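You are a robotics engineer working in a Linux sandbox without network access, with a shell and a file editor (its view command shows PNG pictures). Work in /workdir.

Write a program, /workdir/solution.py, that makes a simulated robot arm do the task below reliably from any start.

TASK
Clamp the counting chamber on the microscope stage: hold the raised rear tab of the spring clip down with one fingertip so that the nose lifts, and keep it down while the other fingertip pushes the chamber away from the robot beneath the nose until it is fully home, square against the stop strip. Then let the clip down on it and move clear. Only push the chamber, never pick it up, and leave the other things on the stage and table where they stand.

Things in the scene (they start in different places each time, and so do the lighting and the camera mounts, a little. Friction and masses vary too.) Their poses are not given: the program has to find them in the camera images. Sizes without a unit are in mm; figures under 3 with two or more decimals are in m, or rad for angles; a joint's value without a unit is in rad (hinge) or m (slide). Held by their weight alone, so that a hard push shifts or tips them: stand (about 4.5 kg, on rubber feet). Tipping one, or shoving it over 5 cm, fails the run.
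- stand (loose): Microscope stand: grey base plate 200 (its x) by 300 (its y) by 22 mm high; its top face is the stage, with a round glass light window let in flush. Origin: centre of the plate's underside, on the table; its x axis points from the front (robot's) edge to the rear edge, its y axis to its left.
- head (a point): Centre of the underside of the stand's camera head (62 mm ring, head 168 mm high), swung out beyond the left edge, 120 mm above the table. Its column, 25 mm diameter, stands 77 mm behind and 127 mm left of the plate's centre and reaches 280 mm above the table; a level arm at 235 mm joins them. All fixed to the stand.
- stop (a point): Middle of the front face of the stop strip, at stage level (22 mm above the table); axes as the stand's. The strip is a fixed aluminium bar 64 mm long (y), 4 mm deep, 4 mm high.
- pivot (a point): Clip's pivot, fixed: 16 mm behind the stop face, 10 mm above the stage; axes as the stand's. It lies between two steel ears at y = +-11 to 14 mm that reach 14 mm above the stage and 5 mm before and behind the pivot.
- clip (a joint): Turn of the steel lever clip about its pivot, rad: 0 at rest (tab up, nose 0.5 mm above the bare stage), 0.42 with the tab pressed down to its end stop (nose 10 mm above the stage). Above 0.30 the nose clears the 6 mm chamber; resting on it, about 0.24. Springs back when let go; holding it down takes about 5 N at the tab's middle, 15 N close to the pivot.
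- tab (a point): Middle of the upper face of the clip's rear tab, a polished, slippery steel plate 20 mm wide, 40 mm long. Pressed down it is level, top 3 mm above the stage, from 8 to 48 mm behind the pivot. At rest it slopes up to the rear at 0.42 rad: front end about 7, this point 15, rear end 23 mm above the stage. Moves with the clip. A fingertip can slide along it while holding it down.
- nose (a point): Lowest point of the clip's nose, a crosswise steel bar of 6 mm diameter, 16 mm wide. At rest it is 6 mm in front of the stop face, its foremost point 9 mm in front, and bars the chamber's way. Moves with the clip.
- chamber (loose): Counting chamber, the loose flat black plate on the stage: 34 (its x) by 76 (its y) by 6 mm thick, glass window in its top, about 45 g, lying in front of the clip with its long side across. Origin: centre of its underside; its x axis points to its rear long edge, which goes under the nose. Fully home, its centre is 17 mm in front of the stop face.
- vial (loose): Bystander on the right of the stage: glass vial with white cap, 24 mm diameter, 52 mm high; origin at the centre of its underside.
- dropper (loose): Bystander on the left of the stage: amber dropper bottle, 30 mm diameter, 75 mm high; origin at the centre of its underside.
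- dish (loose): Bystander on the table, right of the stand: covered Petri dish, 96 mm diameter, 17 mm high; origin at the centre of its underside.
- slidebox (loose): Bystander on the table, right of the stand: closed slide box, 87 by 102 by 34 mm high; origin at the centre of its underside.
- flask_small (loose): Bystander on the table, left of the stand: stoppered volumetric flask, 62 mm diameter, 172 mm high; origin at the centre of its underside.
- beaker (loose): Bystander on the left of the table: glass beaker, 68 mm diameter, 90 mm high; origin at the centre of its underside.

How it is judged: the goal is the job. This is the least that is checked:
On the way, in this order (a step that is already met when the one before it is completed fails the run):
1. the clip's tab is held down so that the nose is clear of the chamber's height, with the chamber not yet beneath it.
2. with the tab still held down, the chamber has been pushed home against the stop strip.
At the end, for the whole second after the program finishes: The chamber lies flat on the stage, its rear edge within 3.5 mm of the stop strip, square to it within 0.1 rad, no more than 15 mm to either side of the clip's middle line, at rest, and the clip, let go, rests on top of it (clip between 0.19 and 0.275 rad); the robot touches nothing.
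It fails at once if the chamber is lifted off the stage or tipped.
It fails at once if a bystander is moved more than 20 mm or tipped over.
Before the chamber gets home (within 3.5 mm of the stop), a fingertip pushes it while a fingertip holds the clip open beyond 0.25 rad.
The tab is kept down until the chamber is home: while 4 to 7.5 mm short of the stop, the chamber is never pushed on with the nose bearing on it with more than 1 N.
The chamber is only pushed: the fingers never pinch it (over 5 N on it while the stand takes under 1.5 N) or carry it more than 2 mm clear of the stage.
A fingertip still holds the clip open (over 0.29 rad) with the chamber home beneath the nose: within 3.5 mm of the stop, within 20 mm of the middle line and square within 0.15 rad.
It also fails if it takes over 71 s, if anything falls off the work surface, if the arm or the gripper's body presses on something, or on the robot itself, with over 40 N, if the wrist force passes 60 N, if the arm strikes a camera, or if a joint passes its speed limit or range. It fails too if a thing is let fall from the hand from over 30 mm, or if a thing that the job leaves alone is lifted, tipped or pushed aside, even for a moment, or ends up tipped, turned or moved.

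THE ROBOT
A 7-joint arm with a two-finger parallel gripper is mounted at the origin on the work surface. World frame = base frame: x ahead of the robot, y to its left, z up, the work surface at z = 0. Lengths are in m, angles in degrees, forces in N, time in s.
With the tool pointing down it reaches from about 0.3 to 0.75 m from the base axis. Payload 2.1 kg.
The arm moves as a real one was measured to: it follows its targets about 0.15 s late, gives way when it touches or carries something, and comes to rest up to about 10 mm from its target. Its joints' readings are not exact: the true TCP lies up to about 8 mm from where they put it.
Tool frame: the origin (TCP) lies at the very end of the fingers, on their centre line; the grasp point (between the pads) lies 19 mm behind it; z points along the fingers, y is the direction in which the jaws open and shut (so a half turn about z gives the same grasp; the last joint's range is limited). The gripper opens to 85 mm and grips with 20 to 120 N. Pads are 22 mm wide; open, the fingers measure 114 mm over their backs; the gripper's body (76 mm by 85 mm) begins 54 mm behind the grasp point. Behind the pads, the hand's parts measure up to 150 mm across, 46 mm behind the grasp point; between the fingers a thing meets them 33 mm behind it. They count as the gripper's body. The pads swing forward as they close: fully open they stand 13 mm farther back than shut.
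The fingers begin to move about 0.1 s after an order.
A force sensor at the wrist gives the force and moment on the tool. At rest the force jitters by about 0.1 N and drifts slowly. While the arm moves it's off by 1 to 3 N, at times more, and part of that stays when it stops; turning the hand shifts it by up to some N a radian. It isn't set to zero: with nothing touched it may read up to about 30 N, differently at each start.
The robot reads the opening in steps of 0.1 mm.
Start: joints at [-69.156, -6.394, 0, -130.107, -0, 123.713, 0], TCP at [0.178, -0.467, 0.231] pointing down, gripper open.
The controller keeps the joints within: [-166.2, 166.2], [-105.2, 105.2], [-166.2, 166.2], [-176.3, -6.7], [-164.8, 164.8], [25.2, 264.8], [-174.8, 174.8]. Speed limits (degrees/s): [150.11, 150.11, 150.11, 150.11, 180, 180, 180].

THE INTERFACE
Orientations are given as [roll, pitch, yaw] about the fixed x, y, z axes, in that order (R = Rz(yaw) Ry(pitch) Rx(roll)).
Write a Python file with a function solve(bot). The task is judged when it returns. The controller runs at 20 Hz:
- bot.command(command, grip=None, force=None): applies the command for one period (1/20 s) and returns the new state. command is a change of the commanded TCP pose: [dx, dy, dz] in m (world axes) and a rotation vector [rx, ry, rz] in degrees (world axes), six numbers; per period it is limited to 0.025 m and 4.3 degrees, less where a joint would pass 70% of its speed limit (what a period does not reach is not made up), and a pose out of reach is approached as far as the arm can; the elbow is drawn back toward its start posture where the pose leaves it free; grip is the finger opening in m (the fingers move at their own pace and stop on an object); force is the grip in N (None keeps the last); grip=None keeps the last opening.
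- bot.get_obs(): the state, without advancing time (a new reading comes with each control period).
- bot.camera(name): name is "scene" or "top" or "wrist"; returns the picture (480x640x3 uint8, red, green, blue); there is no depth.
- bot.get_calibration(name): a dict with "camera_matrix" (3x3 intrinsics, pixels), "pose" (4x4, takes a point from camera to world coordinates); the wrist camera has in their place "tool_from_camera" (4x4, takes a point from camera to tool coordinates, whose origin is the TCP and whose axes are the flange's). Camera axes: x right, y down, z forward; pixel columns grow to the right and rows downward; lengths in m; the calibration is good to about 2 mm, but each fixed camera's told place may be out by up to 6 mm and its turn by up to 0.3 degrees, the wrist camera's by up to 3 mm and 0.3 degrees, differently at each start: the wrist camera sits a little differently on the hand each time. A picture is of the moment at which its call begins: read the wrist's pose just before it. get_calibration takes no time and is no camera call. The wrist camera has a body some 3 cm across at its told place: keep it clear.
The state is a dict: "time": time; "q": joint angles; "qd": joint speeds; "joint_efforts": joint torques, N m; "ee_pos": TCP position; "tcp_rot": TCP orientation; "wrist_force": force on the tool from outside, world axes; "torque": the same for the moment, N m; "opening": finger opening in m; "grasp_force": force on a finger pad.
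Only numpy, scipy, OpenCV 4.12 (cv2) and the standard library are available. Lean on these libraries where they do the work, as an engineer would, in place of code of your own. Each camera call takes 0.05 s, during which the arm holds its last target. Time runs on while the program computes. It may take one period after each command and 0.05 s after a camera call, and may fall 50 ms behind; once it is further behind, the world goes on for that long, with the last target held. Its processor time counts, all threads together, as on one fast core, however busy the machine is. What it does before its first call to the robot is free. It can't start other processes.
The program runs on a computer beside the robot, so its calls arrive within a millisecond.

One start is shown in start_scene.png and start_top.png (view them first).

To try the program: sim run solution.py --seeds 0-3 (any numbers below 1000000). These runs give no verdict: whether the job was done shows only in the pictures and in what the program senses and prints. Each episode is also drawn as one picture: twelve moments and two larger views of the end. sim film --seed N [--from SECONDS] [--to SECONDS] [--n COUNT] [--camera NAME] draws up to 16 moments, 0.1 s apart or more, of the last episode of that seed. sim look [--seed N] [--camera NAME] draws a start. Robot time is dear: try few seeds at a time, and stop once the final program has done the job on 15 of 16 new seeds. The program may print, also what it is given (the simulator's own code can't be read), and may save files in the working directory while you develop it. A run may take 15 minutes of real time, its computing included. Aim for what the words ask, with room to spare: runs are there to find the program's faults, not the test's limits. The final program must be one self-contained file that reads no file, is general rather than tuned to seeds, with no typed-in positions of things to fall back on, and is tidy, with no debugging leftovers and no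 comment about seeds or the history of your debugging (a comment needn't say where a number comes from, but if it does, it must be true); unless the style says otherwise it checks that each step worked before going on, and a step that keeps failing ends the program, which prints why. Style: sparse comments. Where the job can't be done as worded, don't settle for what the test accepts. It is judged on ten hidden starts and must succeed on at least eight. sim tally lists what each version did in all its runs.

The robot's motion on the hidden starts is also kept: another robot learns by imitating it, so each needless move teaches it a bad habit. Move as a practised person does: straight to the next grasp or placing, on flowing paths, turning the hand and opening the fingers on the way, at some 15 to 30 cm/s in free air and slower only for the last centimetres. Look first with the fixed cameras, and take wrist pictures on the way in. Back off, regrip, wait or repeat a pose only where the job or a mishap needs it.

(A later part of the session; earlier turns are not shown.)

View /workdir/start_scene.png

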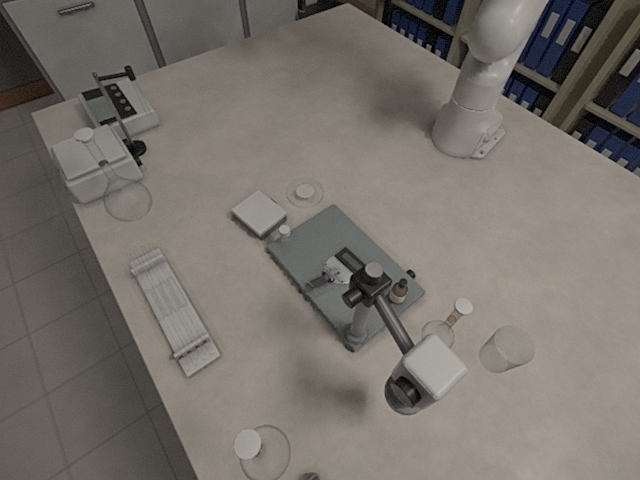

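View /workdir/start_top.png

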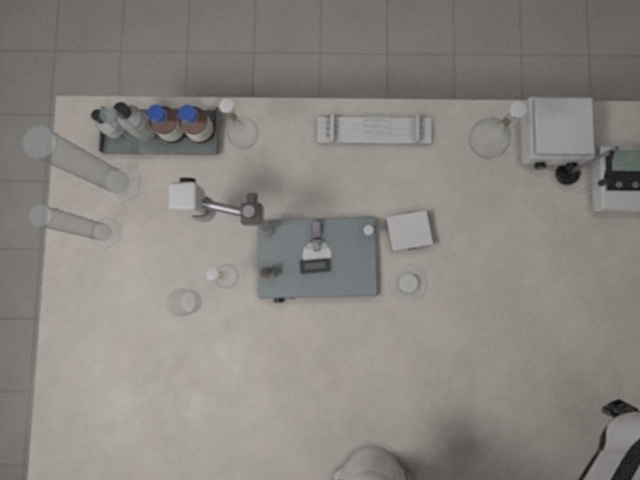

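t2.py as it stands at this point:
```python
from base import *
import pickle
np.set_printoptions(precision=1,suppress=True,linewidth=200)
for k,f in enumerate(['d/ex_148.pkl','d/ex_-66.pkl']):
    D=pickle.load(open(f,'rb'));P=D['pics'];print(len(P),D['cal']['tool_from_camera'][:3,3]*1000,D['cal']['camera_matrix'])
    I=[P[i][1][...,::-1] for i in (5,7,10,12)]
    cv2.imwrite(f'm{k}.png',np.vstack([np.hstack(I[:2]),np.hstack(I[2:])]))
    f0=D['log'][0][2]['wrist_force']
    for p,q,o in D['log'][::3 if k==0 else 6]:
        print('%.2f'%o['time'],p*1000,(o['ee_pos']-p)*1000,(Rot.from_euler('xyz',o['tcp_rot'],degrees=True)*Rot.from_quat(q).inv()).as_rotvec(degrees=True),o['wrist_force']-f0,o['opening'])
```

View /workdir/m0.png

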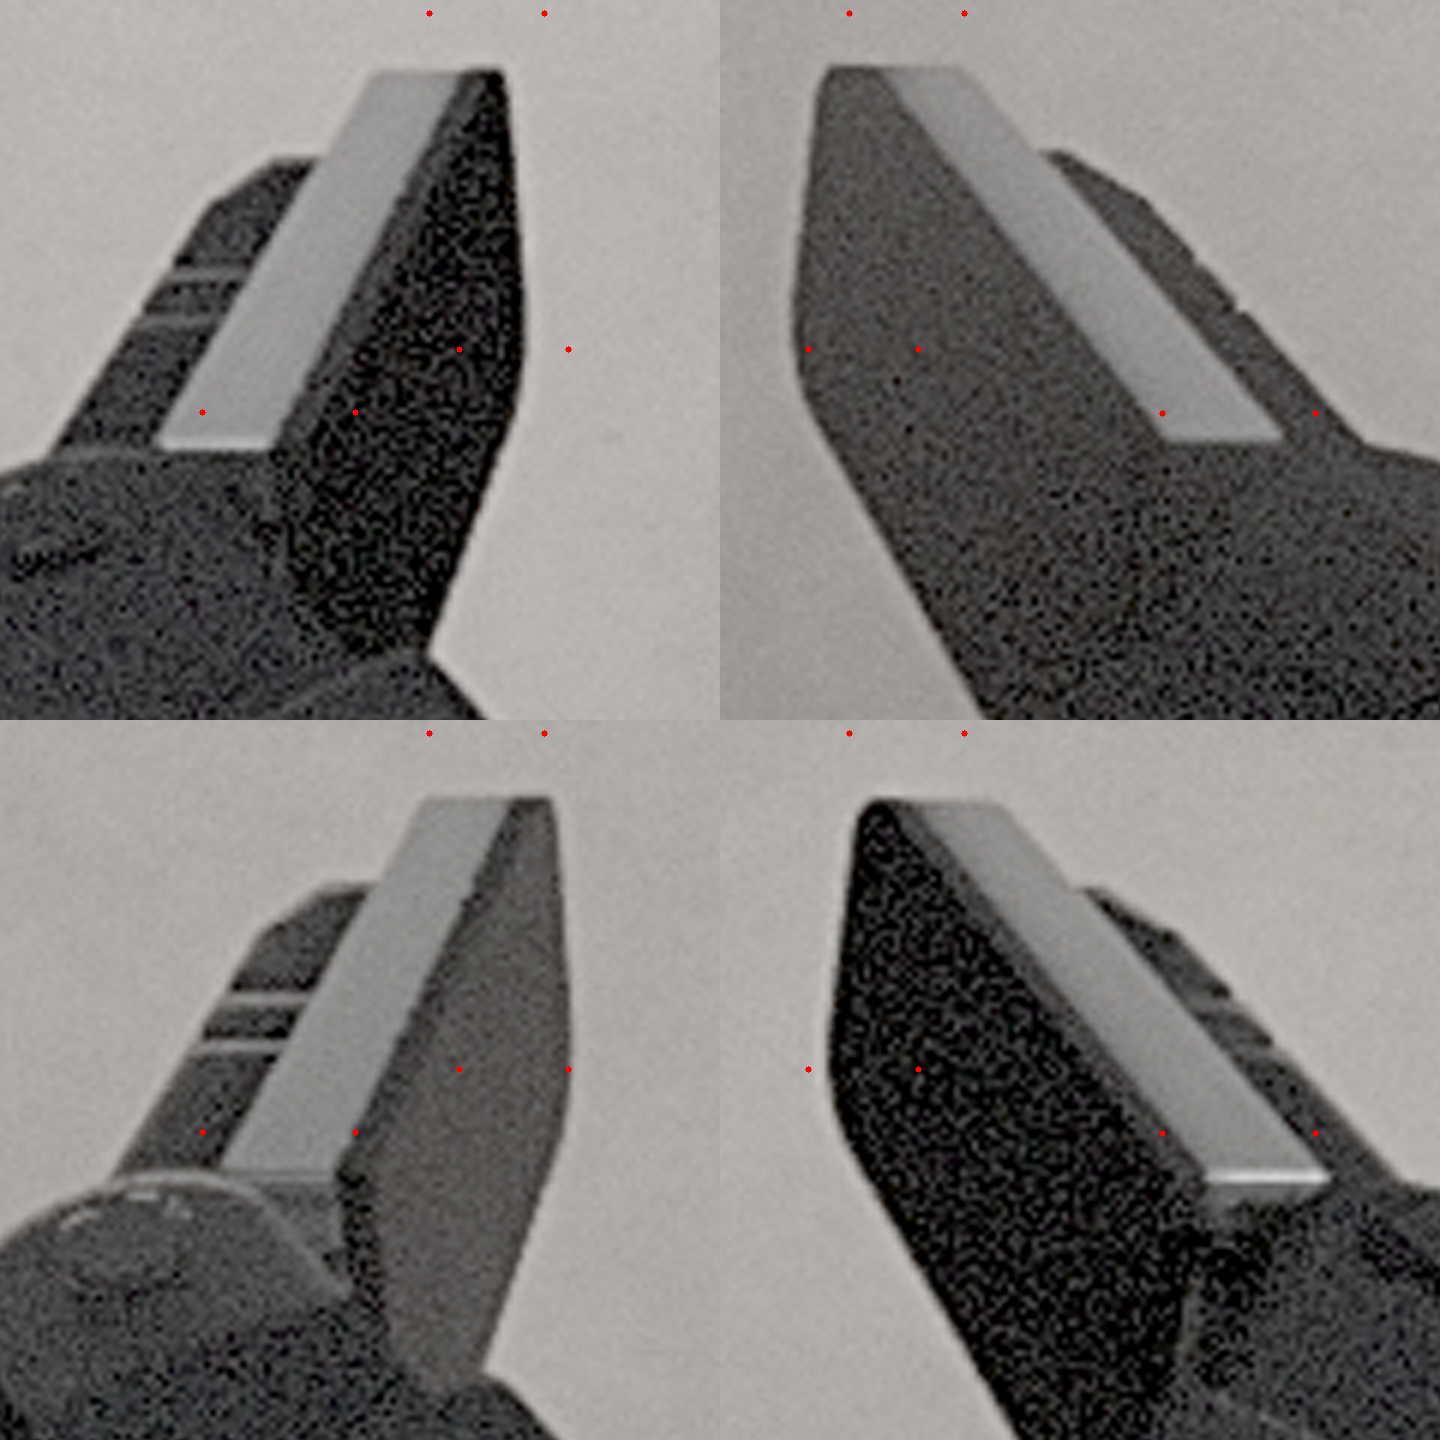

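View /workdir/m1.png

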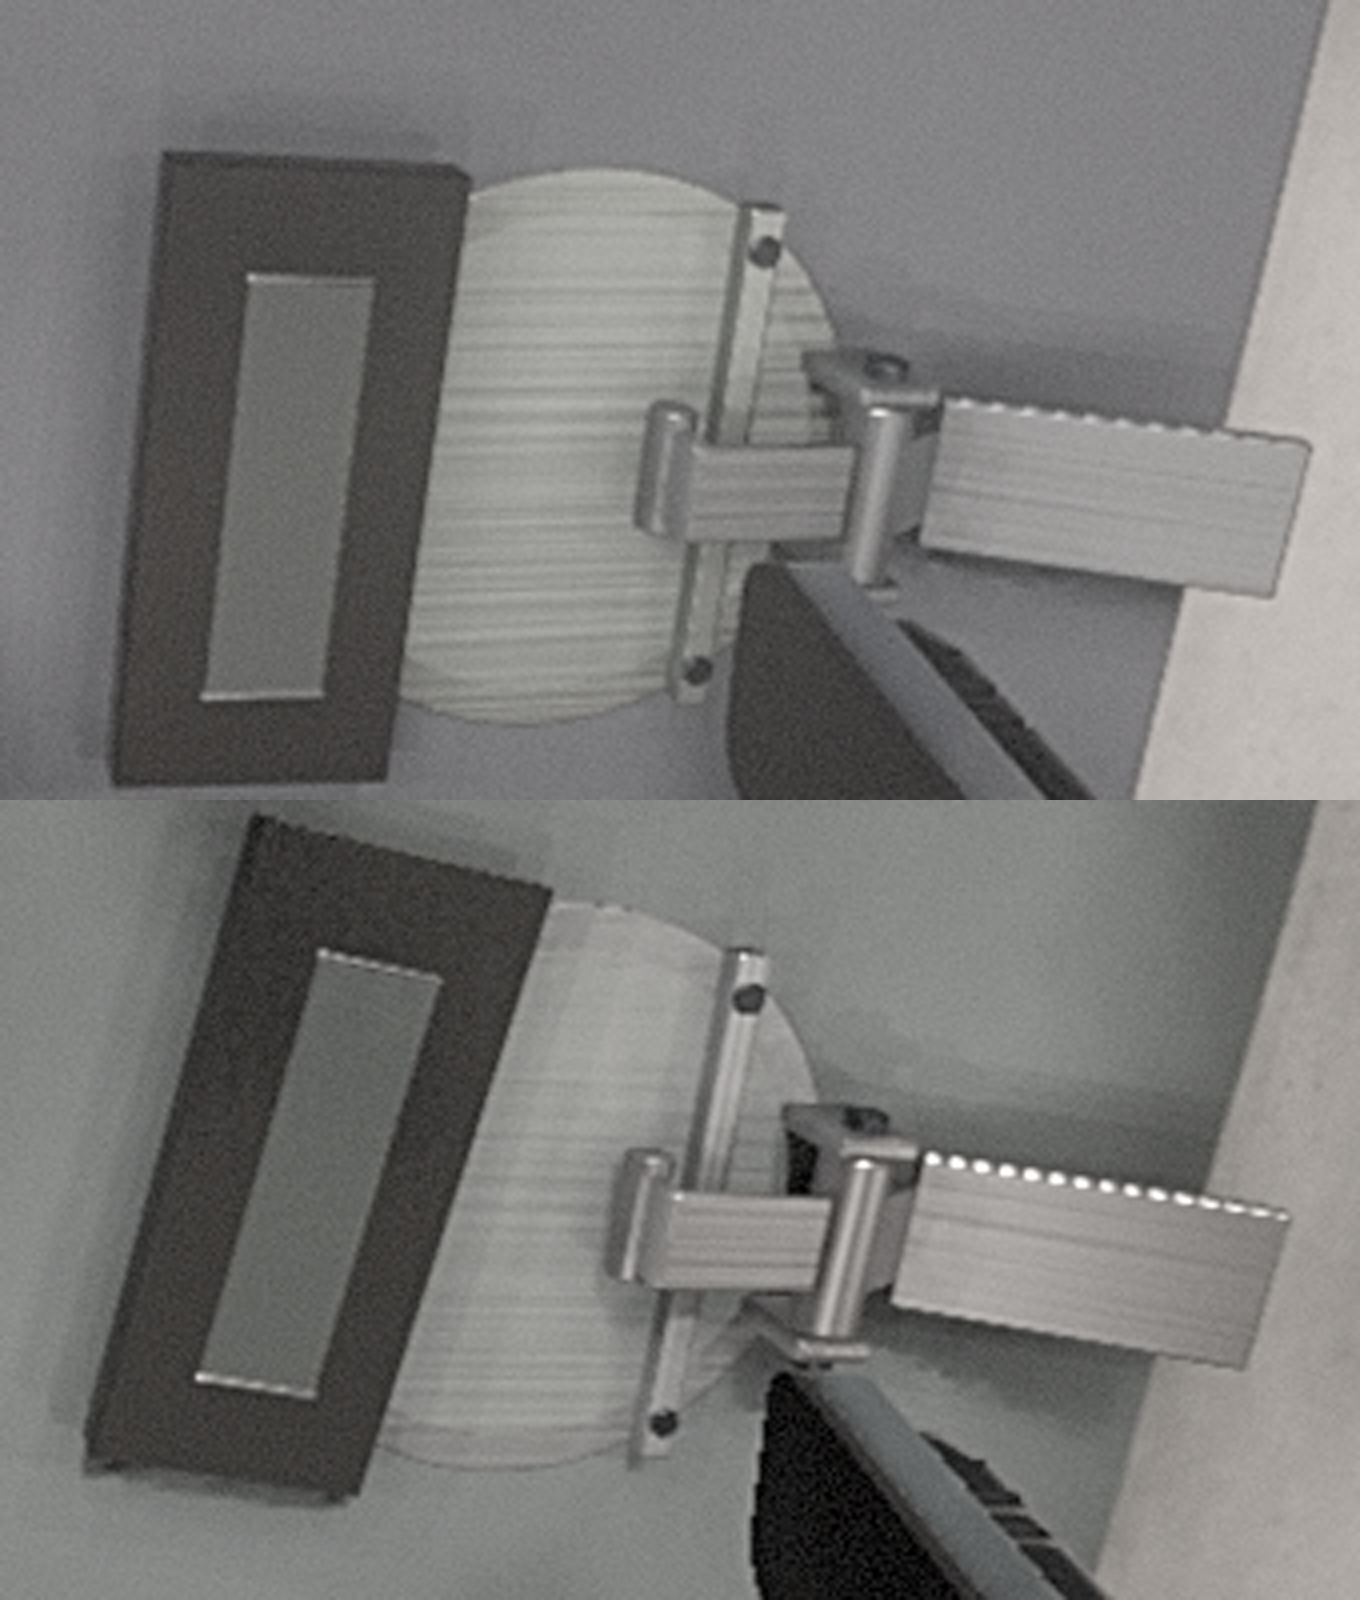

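```bash
cd /workdir; cat > solution.py <<'E'
"""Clamp the counting chamber under the spring clip of the microscope stage.

The open jaws lie along the push. The chamber starts too far out for them to span it and the
tab, so the hand lands tilted, rear finger above the clip, and brings it within the span. The
hand then rocks level to press the tab, and slides on until the chamber meets the stop strip.
"""
import cv2
import numpy as np
from scipy.interpolate import CubicHermiteSpline
from scipy.ndimage import map_coordinates
from scipy.optimize import least_squares
from scipy.spatial.transform import Rotation

cv2.setNumThreads(1)

STAGE_Z = 0.022
PLATE = (0.200, 0.300)
CHAMBER = (0.034, 0.076)
CHAMBER_Z = 0.006
SCREW = (0.002, 0.026, 0.0045)  # the strip's two screw heads, from the middle of its face
TAB_DOWN_Z = 0.003
PAD_WIDTH, PAD_THICKNESS = 0.022, 0.0065
SPAN = 0.0854
TIP = np.array([0, SPAN / 2, -0.013])  # pushing edge of the front pad, tool frame

PERIOD = 0.05
TILT = np.radians(12)
SKIM = 0.002  # front fingertip above the stage while pushing
PRESS_GAP = 0.020  # chamber to stop when the tab is pressed
HOME_GAP, HOME_SKEW, HOME_SIDE = 0.0015, 0.04, 0.013


class StepFailed(Exception):
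    pass


def frame(x, y, z, yaw=0.0):
    pose = np.eye(4)
    c, s = np.cos(yaw), np.sin(yaw)
    pose[:2, :2] = [[c, -s], [s, c]]
    pose[:3, 3] = x, y, z
    return pose


def coords(pose):
    return np.r_[pose[:3, 3], np.arctan2(pose[1, 0], pose[0, 0])]


def tool_pose(obs):
    pose = frame(*obs["ee_pos"])
    pose[:3, :3] = Rotation.from_euler("xyz", obs["tcp_rot"], degrees=True).as_matrix()
    return pose


class View:
    """A picture, as log brightness, with the camera that took it."""

    def __init__(self, rgb, matrix, pose):
        gray = cv2.cvtColor(rgb, cv2.COLOR_RGB2GRAY).astype(np.float32)
        self.gray = cv2.GaussianBlur(gray, (0, 0), 0.7)
        self.log = np.log(self.gray + 10)
        self.eye = pose[:, 3]
        self.projection = matrix @ np.linalg.inv(pose)[:3]

    def project(self, pose, points):
        p = self.projection @ pose
        uvw = points @ p[:, :3].T + p[:, 3]
        return uvw[:, :2] / uvw[:, 2:]

    def rectify(self, plane, half, res):
        """The xy plane of a frame seen square on: columns along x, rows along y."""
        scale = np.array([[res, 0, -half[0]], [0, res, -half[1]], [0, 0, 1]])
        size = tuple(round(2 * h / res) + 1 for h in half)
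        return cv2.warpPerspective(self.log, (self.projection @ plane)[:, [0, 1, 3]] @ scale, size,
                                   flags=cv2.INTER_LINEAR | cv2.WARP_INVERSE_MAP,
                                   borderMode=cv2.BORDER_REPLICATE)

    def dark_rectangle(self, name, size, around, reach, degrees, res):
        """Pose of the rectangle near `around` that is darker inside on all four sides."""
        hx, hy = (round(s / 2 / res) for s in size)
        mx, my = hx + 2, hy + 2
        best, pose = 0.08, None
        for yaw in np.radians(degrees):
            plane = around @ frame(0, 0, 0, yaw)
            flat = self.rectify(plane, (reach[0] + mx * res, reach[1] + my * res), res)
            h, w = flat.shape
            ends = cv2.blur(flat, (3, 2 * hy + 1))[my:h - my]
            sides = cv2.blur(flat, (2 * hx + 1, 3))[:, mx:w - mx]
            ends, sides = ends[:, 4:] - ends[:, :-4], sides[4:] - sides[:-4]
            steps = np.array([-ends[:, :-2 * hx], ends[:, 2 * hx:], -sides[:-2 * hy], sides[2 * hy:]])
            _, score, _, (u, v) = cv2.minMaxLoc(steps.min(0) + 0.5 * steps.mean(0))
            if score > best:
                best, pose = score, plane @ frame(u * res - reach[0], v * res - reach[1], 0)
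        if pose is None:
            raise StepFailed(f"cannot see the {name}")
        return pose

    def edge_misfit(self, pose, segments, reach):
        """Find the dark-to-light edges near (start, end, outward) segments of a model.

        Returns a function that gives, for a pose of the model, its misses in pixels.
        """
        points, normals = [], []
        for start, end, outward in np.array(segments, float):
            a, b, c = self.project(pose, np.array([start, end, start + 0.001 * outward]))
            normal = np.array([a[1] - b[1], b[0] - a[0]]) / np.linalg.norm(b - a)
            points.extend(np.linspace(start, end, 20))
            normals.extend([normal * np.sign(normal @ (c - a))] * 20)
        points, normals = np.array(points), np.array(normals)
        offsets = np.arange(-reach, reach, 0.25)
        rays = self.project(pose, points)[:, None] + offsets[:, None] * normals[:, None]
        profile = map_coordinates(self.gray, [rays[..., 1], rays[..., 0]], order=1, mode="nearest")
        edges = rays[np.arange(len(rays)), (profile[:, 8:] - profile[:, :-8]).argmax(1) + 4]
        return lambda trial: ((self.project(trial, points) - edges) * normals).sum(1)


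def fit(name, misfit, guess):
    result = least_squares(misfit, guess, loss="cauchy", f_scale=0.7, x_scale="jac", max_nfev=25)
    if np.mean(np.abs(result.fun) < 1.5) < 0.6:
        raise StepFailed(f"the outline of the {name} is unclear")
    return result.x


def find_chamber(view, around):
    """Pose of the chamber, height included, from its outline in a wrist picture."""
    top = view.dark_rectangle("chamber", CHAMBER, around @ frame(0, 0, CHAMBER_Z),
                              (0.025, 0.025), range(-8, 9, 2), 0.001)
    pose = top @ frame(0, 0, -CHAMBER_Z)
    half = np.r_[CHAMBER, 0] / 2
    for reach in (8, 4):
        eye = np.linalg.solve(pose, view.eye)[:3]
        segments = []
        for outward in np.array([[1, 0, 0], [-1, 0, 0], [0, 1, 0], [0, -1, 0]]):
            middle, along = outward * half, 0.9 * outward[[1, 0, 2]] * half
            if (eye - middle) @ outward < 0:
                middle[2] = CHAMBER_Z
            segments.append((middle - along, middle + along, outward))
        misfit = view.edge_misfit(pose, segments, reach)
        pose = frame(*fit("chamber", lambda p: misfit(frame(*p)), coords(pose)))
    return pose


def find_stop(view, around, reach):
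    """Pose of the stop strip, from the dark screw heads near its ends."""
    res = 0.0004
    rows = round(SCREW[1] / res)
    best, pose = 0.08, None
    for yaw in np.radians(np.arange(-3, 3.1, 0.5)):
        plane = around @ frame(0, 0, 0, yaw)
        flat = view.rectify(plane @ frame(SCREW[0], 0, SCREW[2]), (reach[0], reach[1] + rows * res), res)
        flat = cv2.GaussianBlur(flat, (0, 0), 1.5)
        ring = cv2.circle(np.zeros((13, 13), np.uint8), (6, 6), 6, 1)
        spots = cv2.GaussianBlur(cv2.erode(flat, ring) - flat, (0, 0), 1)
        left, right = spots[2 * rows:], spots[:-2 * rows]
        _, score, _, (u, v) = cv2.minMaxLoc(np.minimum(left, right) / 2 + (left + right) / 4)
        if score > best:
            best, pose = score, plane @ frame(u * res - reach[0], v * res - reach[1], 0)
    if pose is None:
        raise StepFailed("cannot see the stop strip")
    find_stop.score = best
    return pose


def survey(bot):
    """Rough poses of the stage's centre and of the chamber, from the top camera."""
    calibration = bot.get_calibration("top")
    view = View(bot.camera("top"), calibration["camera_matrix"], calibration["pose"])
    workspace = frame(0.55, 0, STAGE_Z)
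    stage = view.dark_rectangle("stand", PLATE, workspace, (0.25, 0.4), range(-45, 46, 3), 0.005)
    stage = view.dark_rectangle("stand", PLATE, stage, (0.016, 0.016), np.arange(-3, 3.1, 0.5), 0.002)
    top = view.dark_rectangle("chamber", CHAMBER, stage @ frame(0, 0, CHAMBER_Z),
                              (0.075, 0.06), range(-30, 31, 2), 0.001)
    return stage, top @ frame(0, 0, -CHAMBER_Z)


class WristCamera:
    """Corrects its told place on the hand by the open pads, which it sees."""

    def __init__(self, bot):
        calibration = bot.get_calibration("wrist")
        self.bot, self.matrix = bot, calibration["camera_matrix"]
        told = calibration["tool_from_camera"]
        view = View(bot.camera("wrist"), self.matrix, told)
        pads = [((-0.004, s * TIP[1], TIP[2]), (0.006, s * TIP[1], TIP[2]), (0, -s, 0)) for s in (-1, 1)]
        misfit = view.edge_misfit(np.eye(4), pads, 18)
        y, z = fit("fingers", lambda p: misfit(frame(0, *p)), np.zeros(2))
        self.dbg = y, z
        self.mount = frame(0, -y, 0) @ told

    def look(self):
        pose = tool_pose(self.bot.get_obs()) @ self.mount
        return View(self.bot.camera("wrist"), self.matrix, pose)
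E
cat > t4.py <<'E'
from solution import *
import pickle,time
np.set_printoptions(precision=1,suppress=True,linewidth=200)
out=[]
for k,f in enumerate(['d/ex_148.pkl','d/ex_-66.pkl']):
    D=pickle.load(open(f,'rb'));P=D['pics']
    class B:
        i=0
        def get_calibration(s,n):return D['cal'] if n=='wrist' else D['topcal']
        def camera(s,n):return P[s.i][1] if n=='wrist' else D['top']
        def get_obs(s):return P[s.i][0]
    b=B();st,ch=survey(b);w=WristCamera(b);print(np.array(w.dbg)*1e3,coords(st)*1e3,coords(ch)*1e3)
    for b.i in range(5,15):
      try:
        t=time.time();v=w.look();c=find_chamber(v,ch);t1=time.time();a=st@frame(.025,0,0);a[2,3]=c[2,3]
        print(b.i,coords(c)*1e3,'tip',(tool_pose(b.get_obs())@np.r_[TIP+[0,.0065,0],1])[2].round(4),end=' ')
        if b.i in(6,8):
            r=v.rectify(a@frame(0,0,.0045),(.03,.04),.0001);out.append(cv2.normalize(r,None,0,255,cv2.NORM_MINMAX))
        s=find_stop(v,a,(.04,.025))
        print(coords(s)*1e3,coords(np.linalg.inv(s)@c)*1e3,round(find_stop.score,2),round(t1-t,3),round(time.time()-t1,3))
      except StepFailed as e:print(e)
cv2.imwrite('m.png',np.hstack(out[:3]))
E
python3 t4.py
```

View /workdir/m.png

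```text
Traceback (most recent call last):
  File "/workdir/t4.py", line 12, in <module>
    b=B();st,ch=survey(b);w=WristCamera(b);print(np.array(w.dbg)*1e3,coords(st)*1e3,coords(ch)*1e3)
                            ~~~~~~~~~~~^^^
  File "/workdir/solution.py", line 186, in __init__
    y, z = fit("fingers", lambda p: misfit(frame(0, *p)), np.zeros(2))
           ~~~^^^^^^^^^^^^^^^^^^^^^^^^^^^^^^^^^^^^^^^^^^^^^^^^^^^^^^^^
  File "/workdir/solution.py", line 120, in fit
    raise StepFailed(f"the outline of the {name} is unclear")
solution.StepFailed: the outline of the fingers is unclear
```

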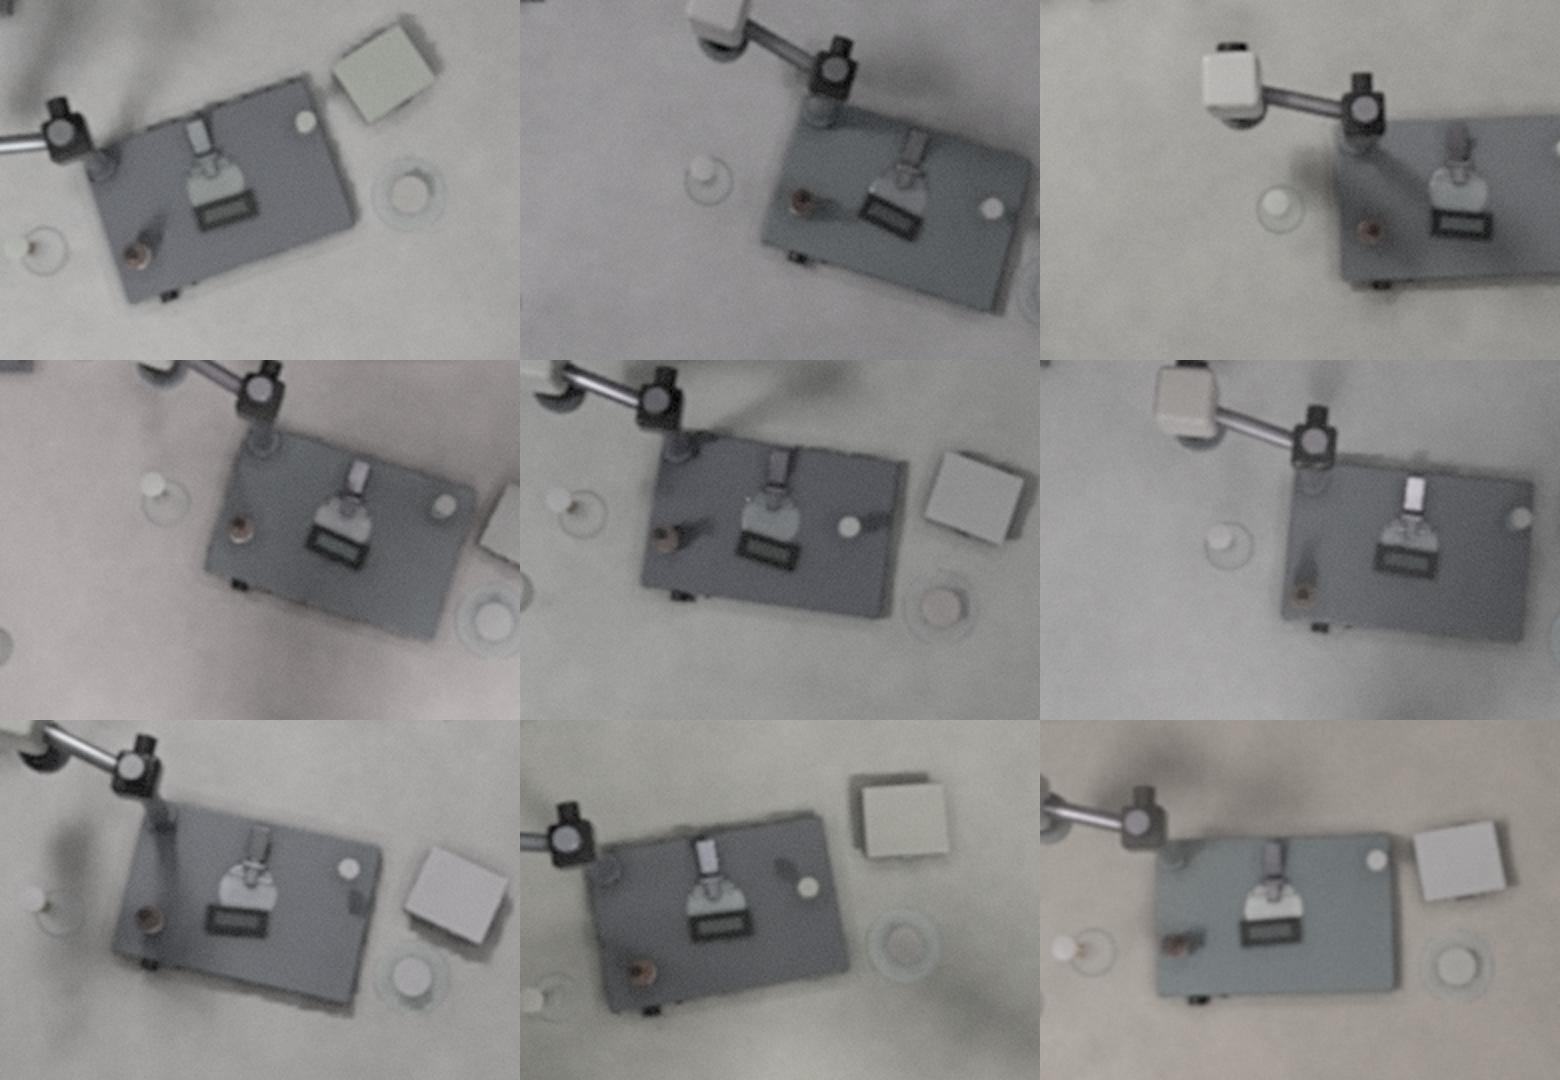

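```bash
cd /workdir; sed -i 's/loss="cauchy", f_scale=0.7, x_scale="jac", max_nfev=25/loss="soft_l1", f_scale=0.4, x_scale=0.002, max_nfev=60/' solution.py; python3 t4.py
```

View /workdir/m.png

```text
[ 1.9 -1.4] [562.7 148.4  22.  357.8] [533.4 141.8  22.  288. ]
5 [542.2 130.9  32.4 269.4] tip 0.133 [591.4 148.6  32.4 314.2] [-52.3  -1.6   0.  -44.7] 0.11 0.011 0.011
6 [544.1 133.1  27.5 272.5] tip 0.1148 cannot see the stop strip
7 [544.3 133.3  26.8 271.7] tip 0.1105 cannot see the stop strip
8 [544.3 133.4  26.7 274.4] tip 0.1028 cannot see the stop strip
9 [544.2 133.9  26.5 274.2] tip 0.0668 cannot see the stop strip
10 [544.1 134.1  26.5 272.7] tip 0.0602 cannot see the stop strip
11 [544.1 134.5  26.6 273.2] tip 0.0411 cannot see the stop strip
12 [544.1 134.7  26.2 272.4] tip 0.0255 cannot see the stop strip
13 [544.1 134.7  26.5 273.3] tip 0.0258 cannot see the stop strip
14 [544.  133.7  27.  271.5] tip 0.0619 cannot see the stop strip
[-0.6 -0.6] [ 552.7  -66.1   22.  -209.4] [ 532.9  -54.    22.  -418.9]
5 [ 529.6  -59.4   36.7 -452.9] tip 0.1309 cannot see the stop strip
6 [ 531.5  -57.3   31.7 -460.1] tip 0.1143 cannot see the stop strip
7 [ 531.6  -57.3   31.3 -462.1] tip 0.1115 [ 588.6  -90.7   31.3 -183.3] [ -62.1   22.5    0.  -278.9] 0.09 0.008 0.008
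8 [ 531.4  -57.1   30.9 -463.9] tip 0.1032 cannot see the stop strip
9 [ 532.   -57.3   27.1 -460.7] tip 0.067 [ 584.2  -98.    27.1 -174.5] [ -58.5   31.     0.  -286.2] 0.08 0.008 0.008
10 [ 532.8  -57.8   24.7 -458.1] tip 0.0606 cannot see the stop strip
11 [ 532.9  -57.5   24.8 -459.1] tip 0.0412 [ 591.6  -93.2   24.8 -261.8] [ -65.9   19.3    0.  -197.3] 0.15 0.01 0.009
12 [ 532.7  -57.3   24.6 -461.5] tip 0.0253 cannot see the stop strip
13 [ 532.9  -57.2   24.7 -460.2] tip 0.0256 cannot see the stop strip
14 [ 532.2  -57.6   25.9 -460. ] tip 0.0618 cannot see the stop strip
[ WARN:0@0.730] global loadsave.cpp:1063 imwrite_ Unsupported depth image for selected encoder is fallbacked to CV_8U.
```

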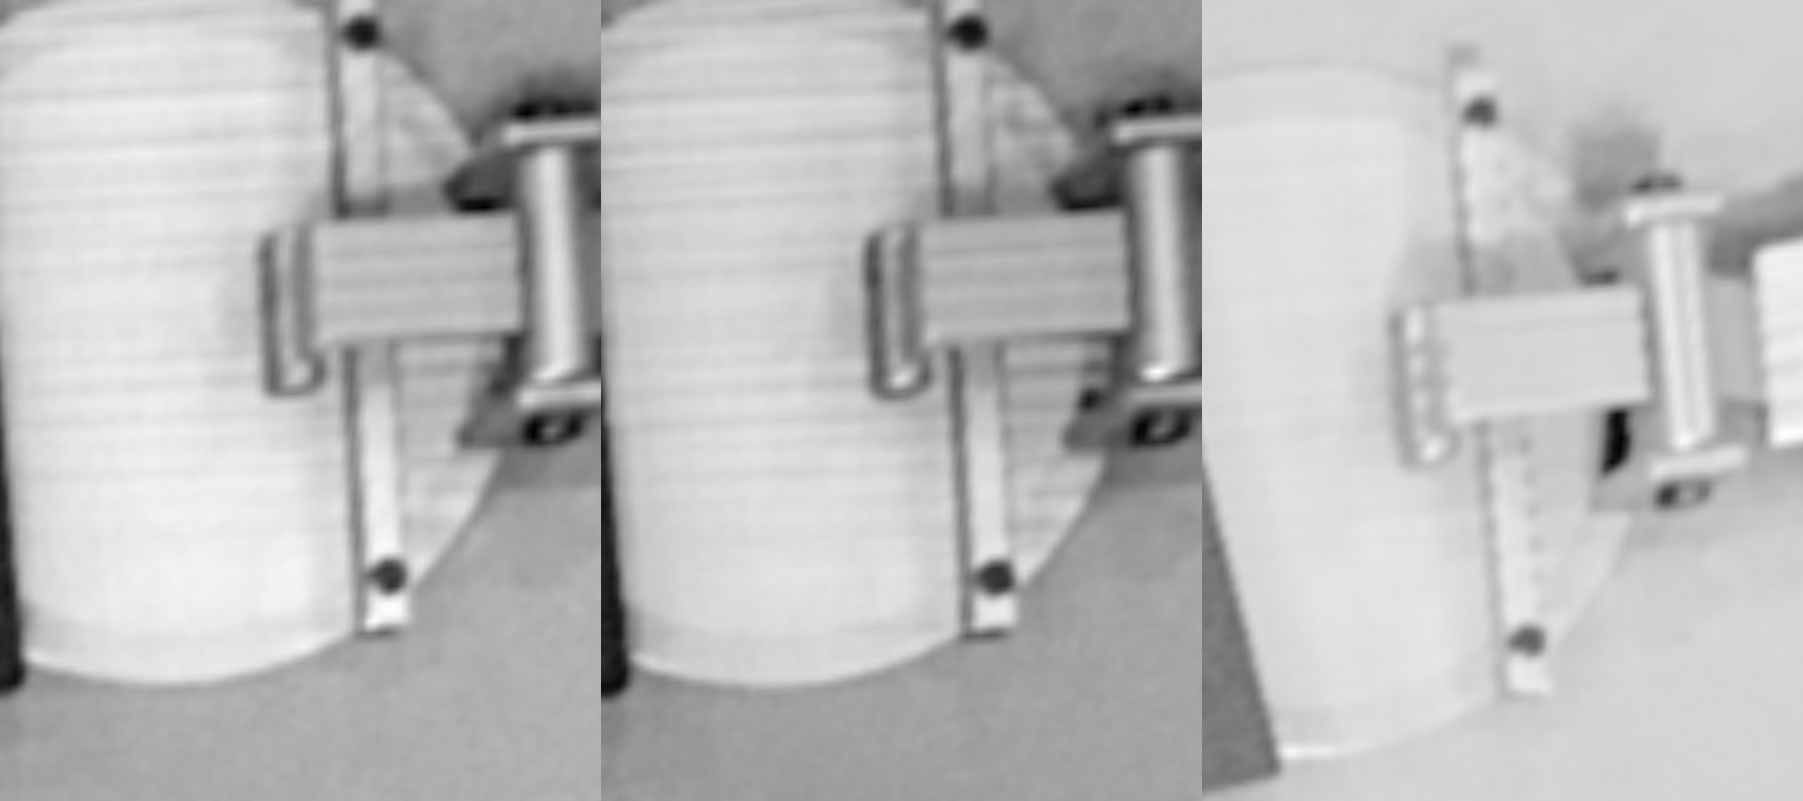

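```bash
cd /workdir; python3 - <<'E'
s=open('solution.py').read()
a=s.index('def find_chamber'); b=s.index('class WristCamera')
s=s[:a]+'''def box_outline(view, pose, size, bottom, top):
    """The four edges that bound a box in a picture taken from above."""
    half = np.r_[size, 0] / 2
    eye = np.linalg.solve(pose, view.eye)[:3]
    segments = []
    for outward in np.array([[1, 0, 0], [-1, 0, 0], [0, 1, 0], [0, -1, 0]]):
        middle, along = outward * half, 0.9 * outward[[1, 0, 2]] * half
        middle[2] = bottom if (eye - middle) @ outward > 0 else top
        segments.append((middle - along, middle + along, outward))
    return segments


def refine(view, name, pose, segments, reaches, free):
    """Fit a model's edges to the picture, varying only the `free` ones of x, y, z and yaw."""
    axes = np.eye(4)[free]
    for reach in reaches:
        misfit = view.edge_misfit(pose, segments, reach)
        fit = least_squares(lambda p: misfit(pose @ frame(*p @ axes)), np.zeros(len(free)),
                            loss="soft_l1", f_scale=1.0, max_nfev=30)
        pose = pose @ frame(*fit.x @ axes)
    refine.q = np.median(np.abs(fit.fun))
    if np.median(np.abs(fit.fun)) > 3:
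        raise StepFailed(f"the outline of the {name} is unclear")
    return pose


def find_stage(view, around):
    """Height, heading and distance of the stage, from its front and rear edges."""
    x = PLATE[0] / 2
    edges = [((-x, -0.02, 0), (-x, 0.08, 0), (-1, 0, 0)), ((x, -0.02, 0), (x, 0.1, 0), (1, 0, 0))]
    return refine(view, "stage", around, edges, (40, 5), [X, Z, YAW])


def find_chamber(view, around):
    top = view.dark_rectangle("chamber", CHAMBER, around @ frame(0, 0, CHAMBER_Z),
                              (0.02, 0.03), range(-12, 13, 2), 0.001)
    pose = top @ frame(0, 0, -CHAMBER_Z)
    return refine(view, "chamber", pose, box_outline(view, pose, CHAMBER, 0, CHAMBER_Z), (8, 4), [X, Y, YAW])


def find_stop(view, around, reach):
    """Pose of the stop strip, from the dark screw heads near its ends."""
    res = 0.00025
    rows = round(SCREW[1] / res)
    flat = view.rectify(around @ frame(SCREW[0], 0, SCREW[2]), (reach[0], reach[1] + rows * res), res)
    flat = cv2.GaussianBlur(flat, (0, 0), 2)
    ring = cv2.circle(np.zeros((21, 21), np.uint8), (10, 10), 10, 1)
    spots = cv2.GaussianBlur(np.maximum(cv2.erode(flat, ring) - flat, 0), (0, 0), 2)
    _, score, _, (u, v) = cv2.minMaxLoc(np.sqrt(spots[2 * rows:] * spots[:-2 * rows]))
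    find_stop.score = score
    if score < 0.06:
        raise StepFailed("cannot see the stop strip")
    return around @ frame(u * res - reach[0], v * res - reach[1], 0)


def survey(bot):
    """Rough pose of the stage's centre, and the chamber's pose on it, from the top camera."""
    calibration = bot.get_calibration("top")
    view = View(bot.camera("top"), calibration["camera_matrix"], calibration["pose"])
    workspace = frame(0.55, 0, STAGE_Z)
    stage = view.dark_rectangle("stand", PLATE, workspace, (0.25, 0.4), range(-45, 46, 3), 0.005)
    stage = refine(view, "stand", stage, box_outline(view, stage, PLATE, -STAGE_Z, 0), (8, 5), [X, Y, YAW])
    top = view.dark_rectangle("chamber", CHAMBER, stage @ frame(0, 0, CHAMBER_Z),
                              (0.075, 0.06), range(-30, 31, 2), 0.001)
    return stage, np.linalg.solve(stage, top @ frame(0, 0, -CHAMBER_Z))


'''+s[b:]
a=s.index('def fit(');b=s.index('def box_outline');s=s[:a]+s[b:]
s=s.replace('0.002, 0.026','0.002, 0.027').replace('STAGE_Z = 0.022','X, Y, Z, YAW = range(4)\n\nSTAGE_Z = 0.022')
a=s.index('        misfit = view.edge_misfit(np.eye');b=s.index('    def look')
s=s[:a]+'''        seen = refine(view, "fingers", np.eye(4), pads, (18, 4), [Y, Z])
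        self.dbg = seen[1:3,3]
        self.mount = frame(0, -seen[Y, 3], 0) @ told

'''+s[b:]
open('solution.py','w').write(s)
E
cat > t4.py <<'E'
from solution import *
import pickle,time
np.set_printoptions(precision=1,suppress=True,linewidth=200)
out=[]
for k,f in enumerate(['d/ex_148.pkl','d/ex_-66.pkl']):
    D=pickle.load(open(f,'rb'));P=D['pics']
    class B:
        i=0
        def get_calibration(s,n):return D['cal'] if n=='wrist' else D['topcal']
        def camera(s,n):return P[s.i][1] if n=='wrist' else D['top']
        def get_obs(s):return P[s.i][0]
    b=B();st,ch=survey(b);print(refine.q);w=WristCamera(b);print(np.array(w.dbg)*1e3,coords(st)*1e3,coords(ch)*1e3)
    r=View(D['top'],D['topcal']['camera_matrix'],D['topcal']['pose']).rectify(st,(.13,.18),.0005);r=cv2.normalize(r,None,0,255,cv2.NORM_MINMAX).astype(np.uint8);cv2.rectangle(r,(60,60),(460,660),255);out.append(r)
    for b.i in range(5,11):
      try:
        t=time.time();v=w.look();a=find_stage(v,st);q=refine.q;c=find_chamber(v,a@ch);t1=time.time()
        print(b.i,coords(a)*1e3,coords(c)*1e3,round(q,2),round(refine.q,2),end=' ')
        s=find_stop(v,a@frame(.025,0,0),(.04,.03))
        print(coords(np.linalg.inv(a)@s)*1e3,coords(np.linalg.inv(s)@c)*1e3,round(find_stop.score,2),round(t1-t,3),round(time.time()-t1,3))
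      except StepFailed as e:print(e)
cv2.imwrite('m.png',np.hstack(out))
E
python3 t4.py
```

View /workdir/m.png

```text
1.3813346824053476
[ 1.9 -1.4] [563.9 149.3  22.  332.4] [-30.9   3.1   0.  -34.9]
5 [566.6 150.2  28.4 332.7] [544.  131.2  28.4 276.9] 1.02 0.81 [ 25.7 -10.2   0.   -0. ] [-53.3  -0.3   0.  -55.8] 0.12 0.015 0.003
6 [569.5 151.2  24.6 307.6] [545.  132.4  24.6 275.1] 0.24 0.52 [25.  -9.5  0.  -0. ] [-54.1  -1.    0.  -32.6] 0.13 0.014 0.003
7 [569.7 151.3  24.8 307.2] [544.8 132.8  24.8 272.4] 0.29 0.48 [24.8 -9.3  0.   0. ] [-54.   -0.9   0.  -34.8] 0.12 0.013 0.003
8 [569.8 151.3  24.8 308.3] [544.9 132.9  24.8 275.3] 0.32 0.48 [24.8 -9.2  0.  -0. ] [-54.   -0.7   0.  -33. ] 0.13 0.014 0.003
9 [569.6 151.3  24.9 300.6] [544.9 133.5  24.9 275. ] 0.41 0.43 [25.5 -8.8  0.  -0. ] [-54.4  -0.9   0.  -25.6] 0.1 0.014 0.003
10 [569.8 151.3  25.4 314.3] [544.6 133.8  25.4 273.2] 0.55 0.38 cannot see the stop strip
1.736809344182926
[-0.6 -0.6] [ 552.2  -66.    22.  -243.3] [ -20.9    7.5    0.  -209.4]
5 [ 554.7  -66.7   26.5 -272.8] [ 533.2  -59.2   26.5 -455.4] 0.92 0.47 [24.5 -3.   0.  -0. ] [ -47.2    4.4    0.  -182.6] 0.18 0.015 0.003
6 [ 554.6  -66.6   24.1 -298.8] [ 533.   -58.8   24.1 -455.5] 0.22 0.25 [24.7 -2.5  0.  -0. ] [ -47.7    3.6    0.  -156.6] 0.29 0.014 0.003
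7 [ 554.5  -66.6   24.  -298.6] [ 532.8  -58.8   24.  -460.9] 0.17 0.34 [24.7 -2.5  0.   0. ] [ -47.8    3.5    0.  -162.3] 0.3 0.016 0.003
8 [ 554.4  -66.6   24.1 -293.9] [ 532.7  -58.5   24.1 -458.6] 0.26 0.26 [24.5 -2.5  0.   0. ] [ -47.6    4.     0.  -164.7] 0.33 0.014 0.003
9 [ 554.1  -66.5   24.4 -301.1] [ 532.7  -58.    24.4 -458.9] 0.27 0.24 [25. -2.  0. -0.] [ -47.9    3.8    0.  -157.8] 0.21 0.015 0.003
10 [ 554.1  -66.5   24.9 -298.3] [ 532.8  -57.8   24.9 -458.2] 0.26 0.25 [24.8 -1.7  0.   0. ] [ -47.7    3.8    0.  -159.9] 0.23 0.015 0.003
```

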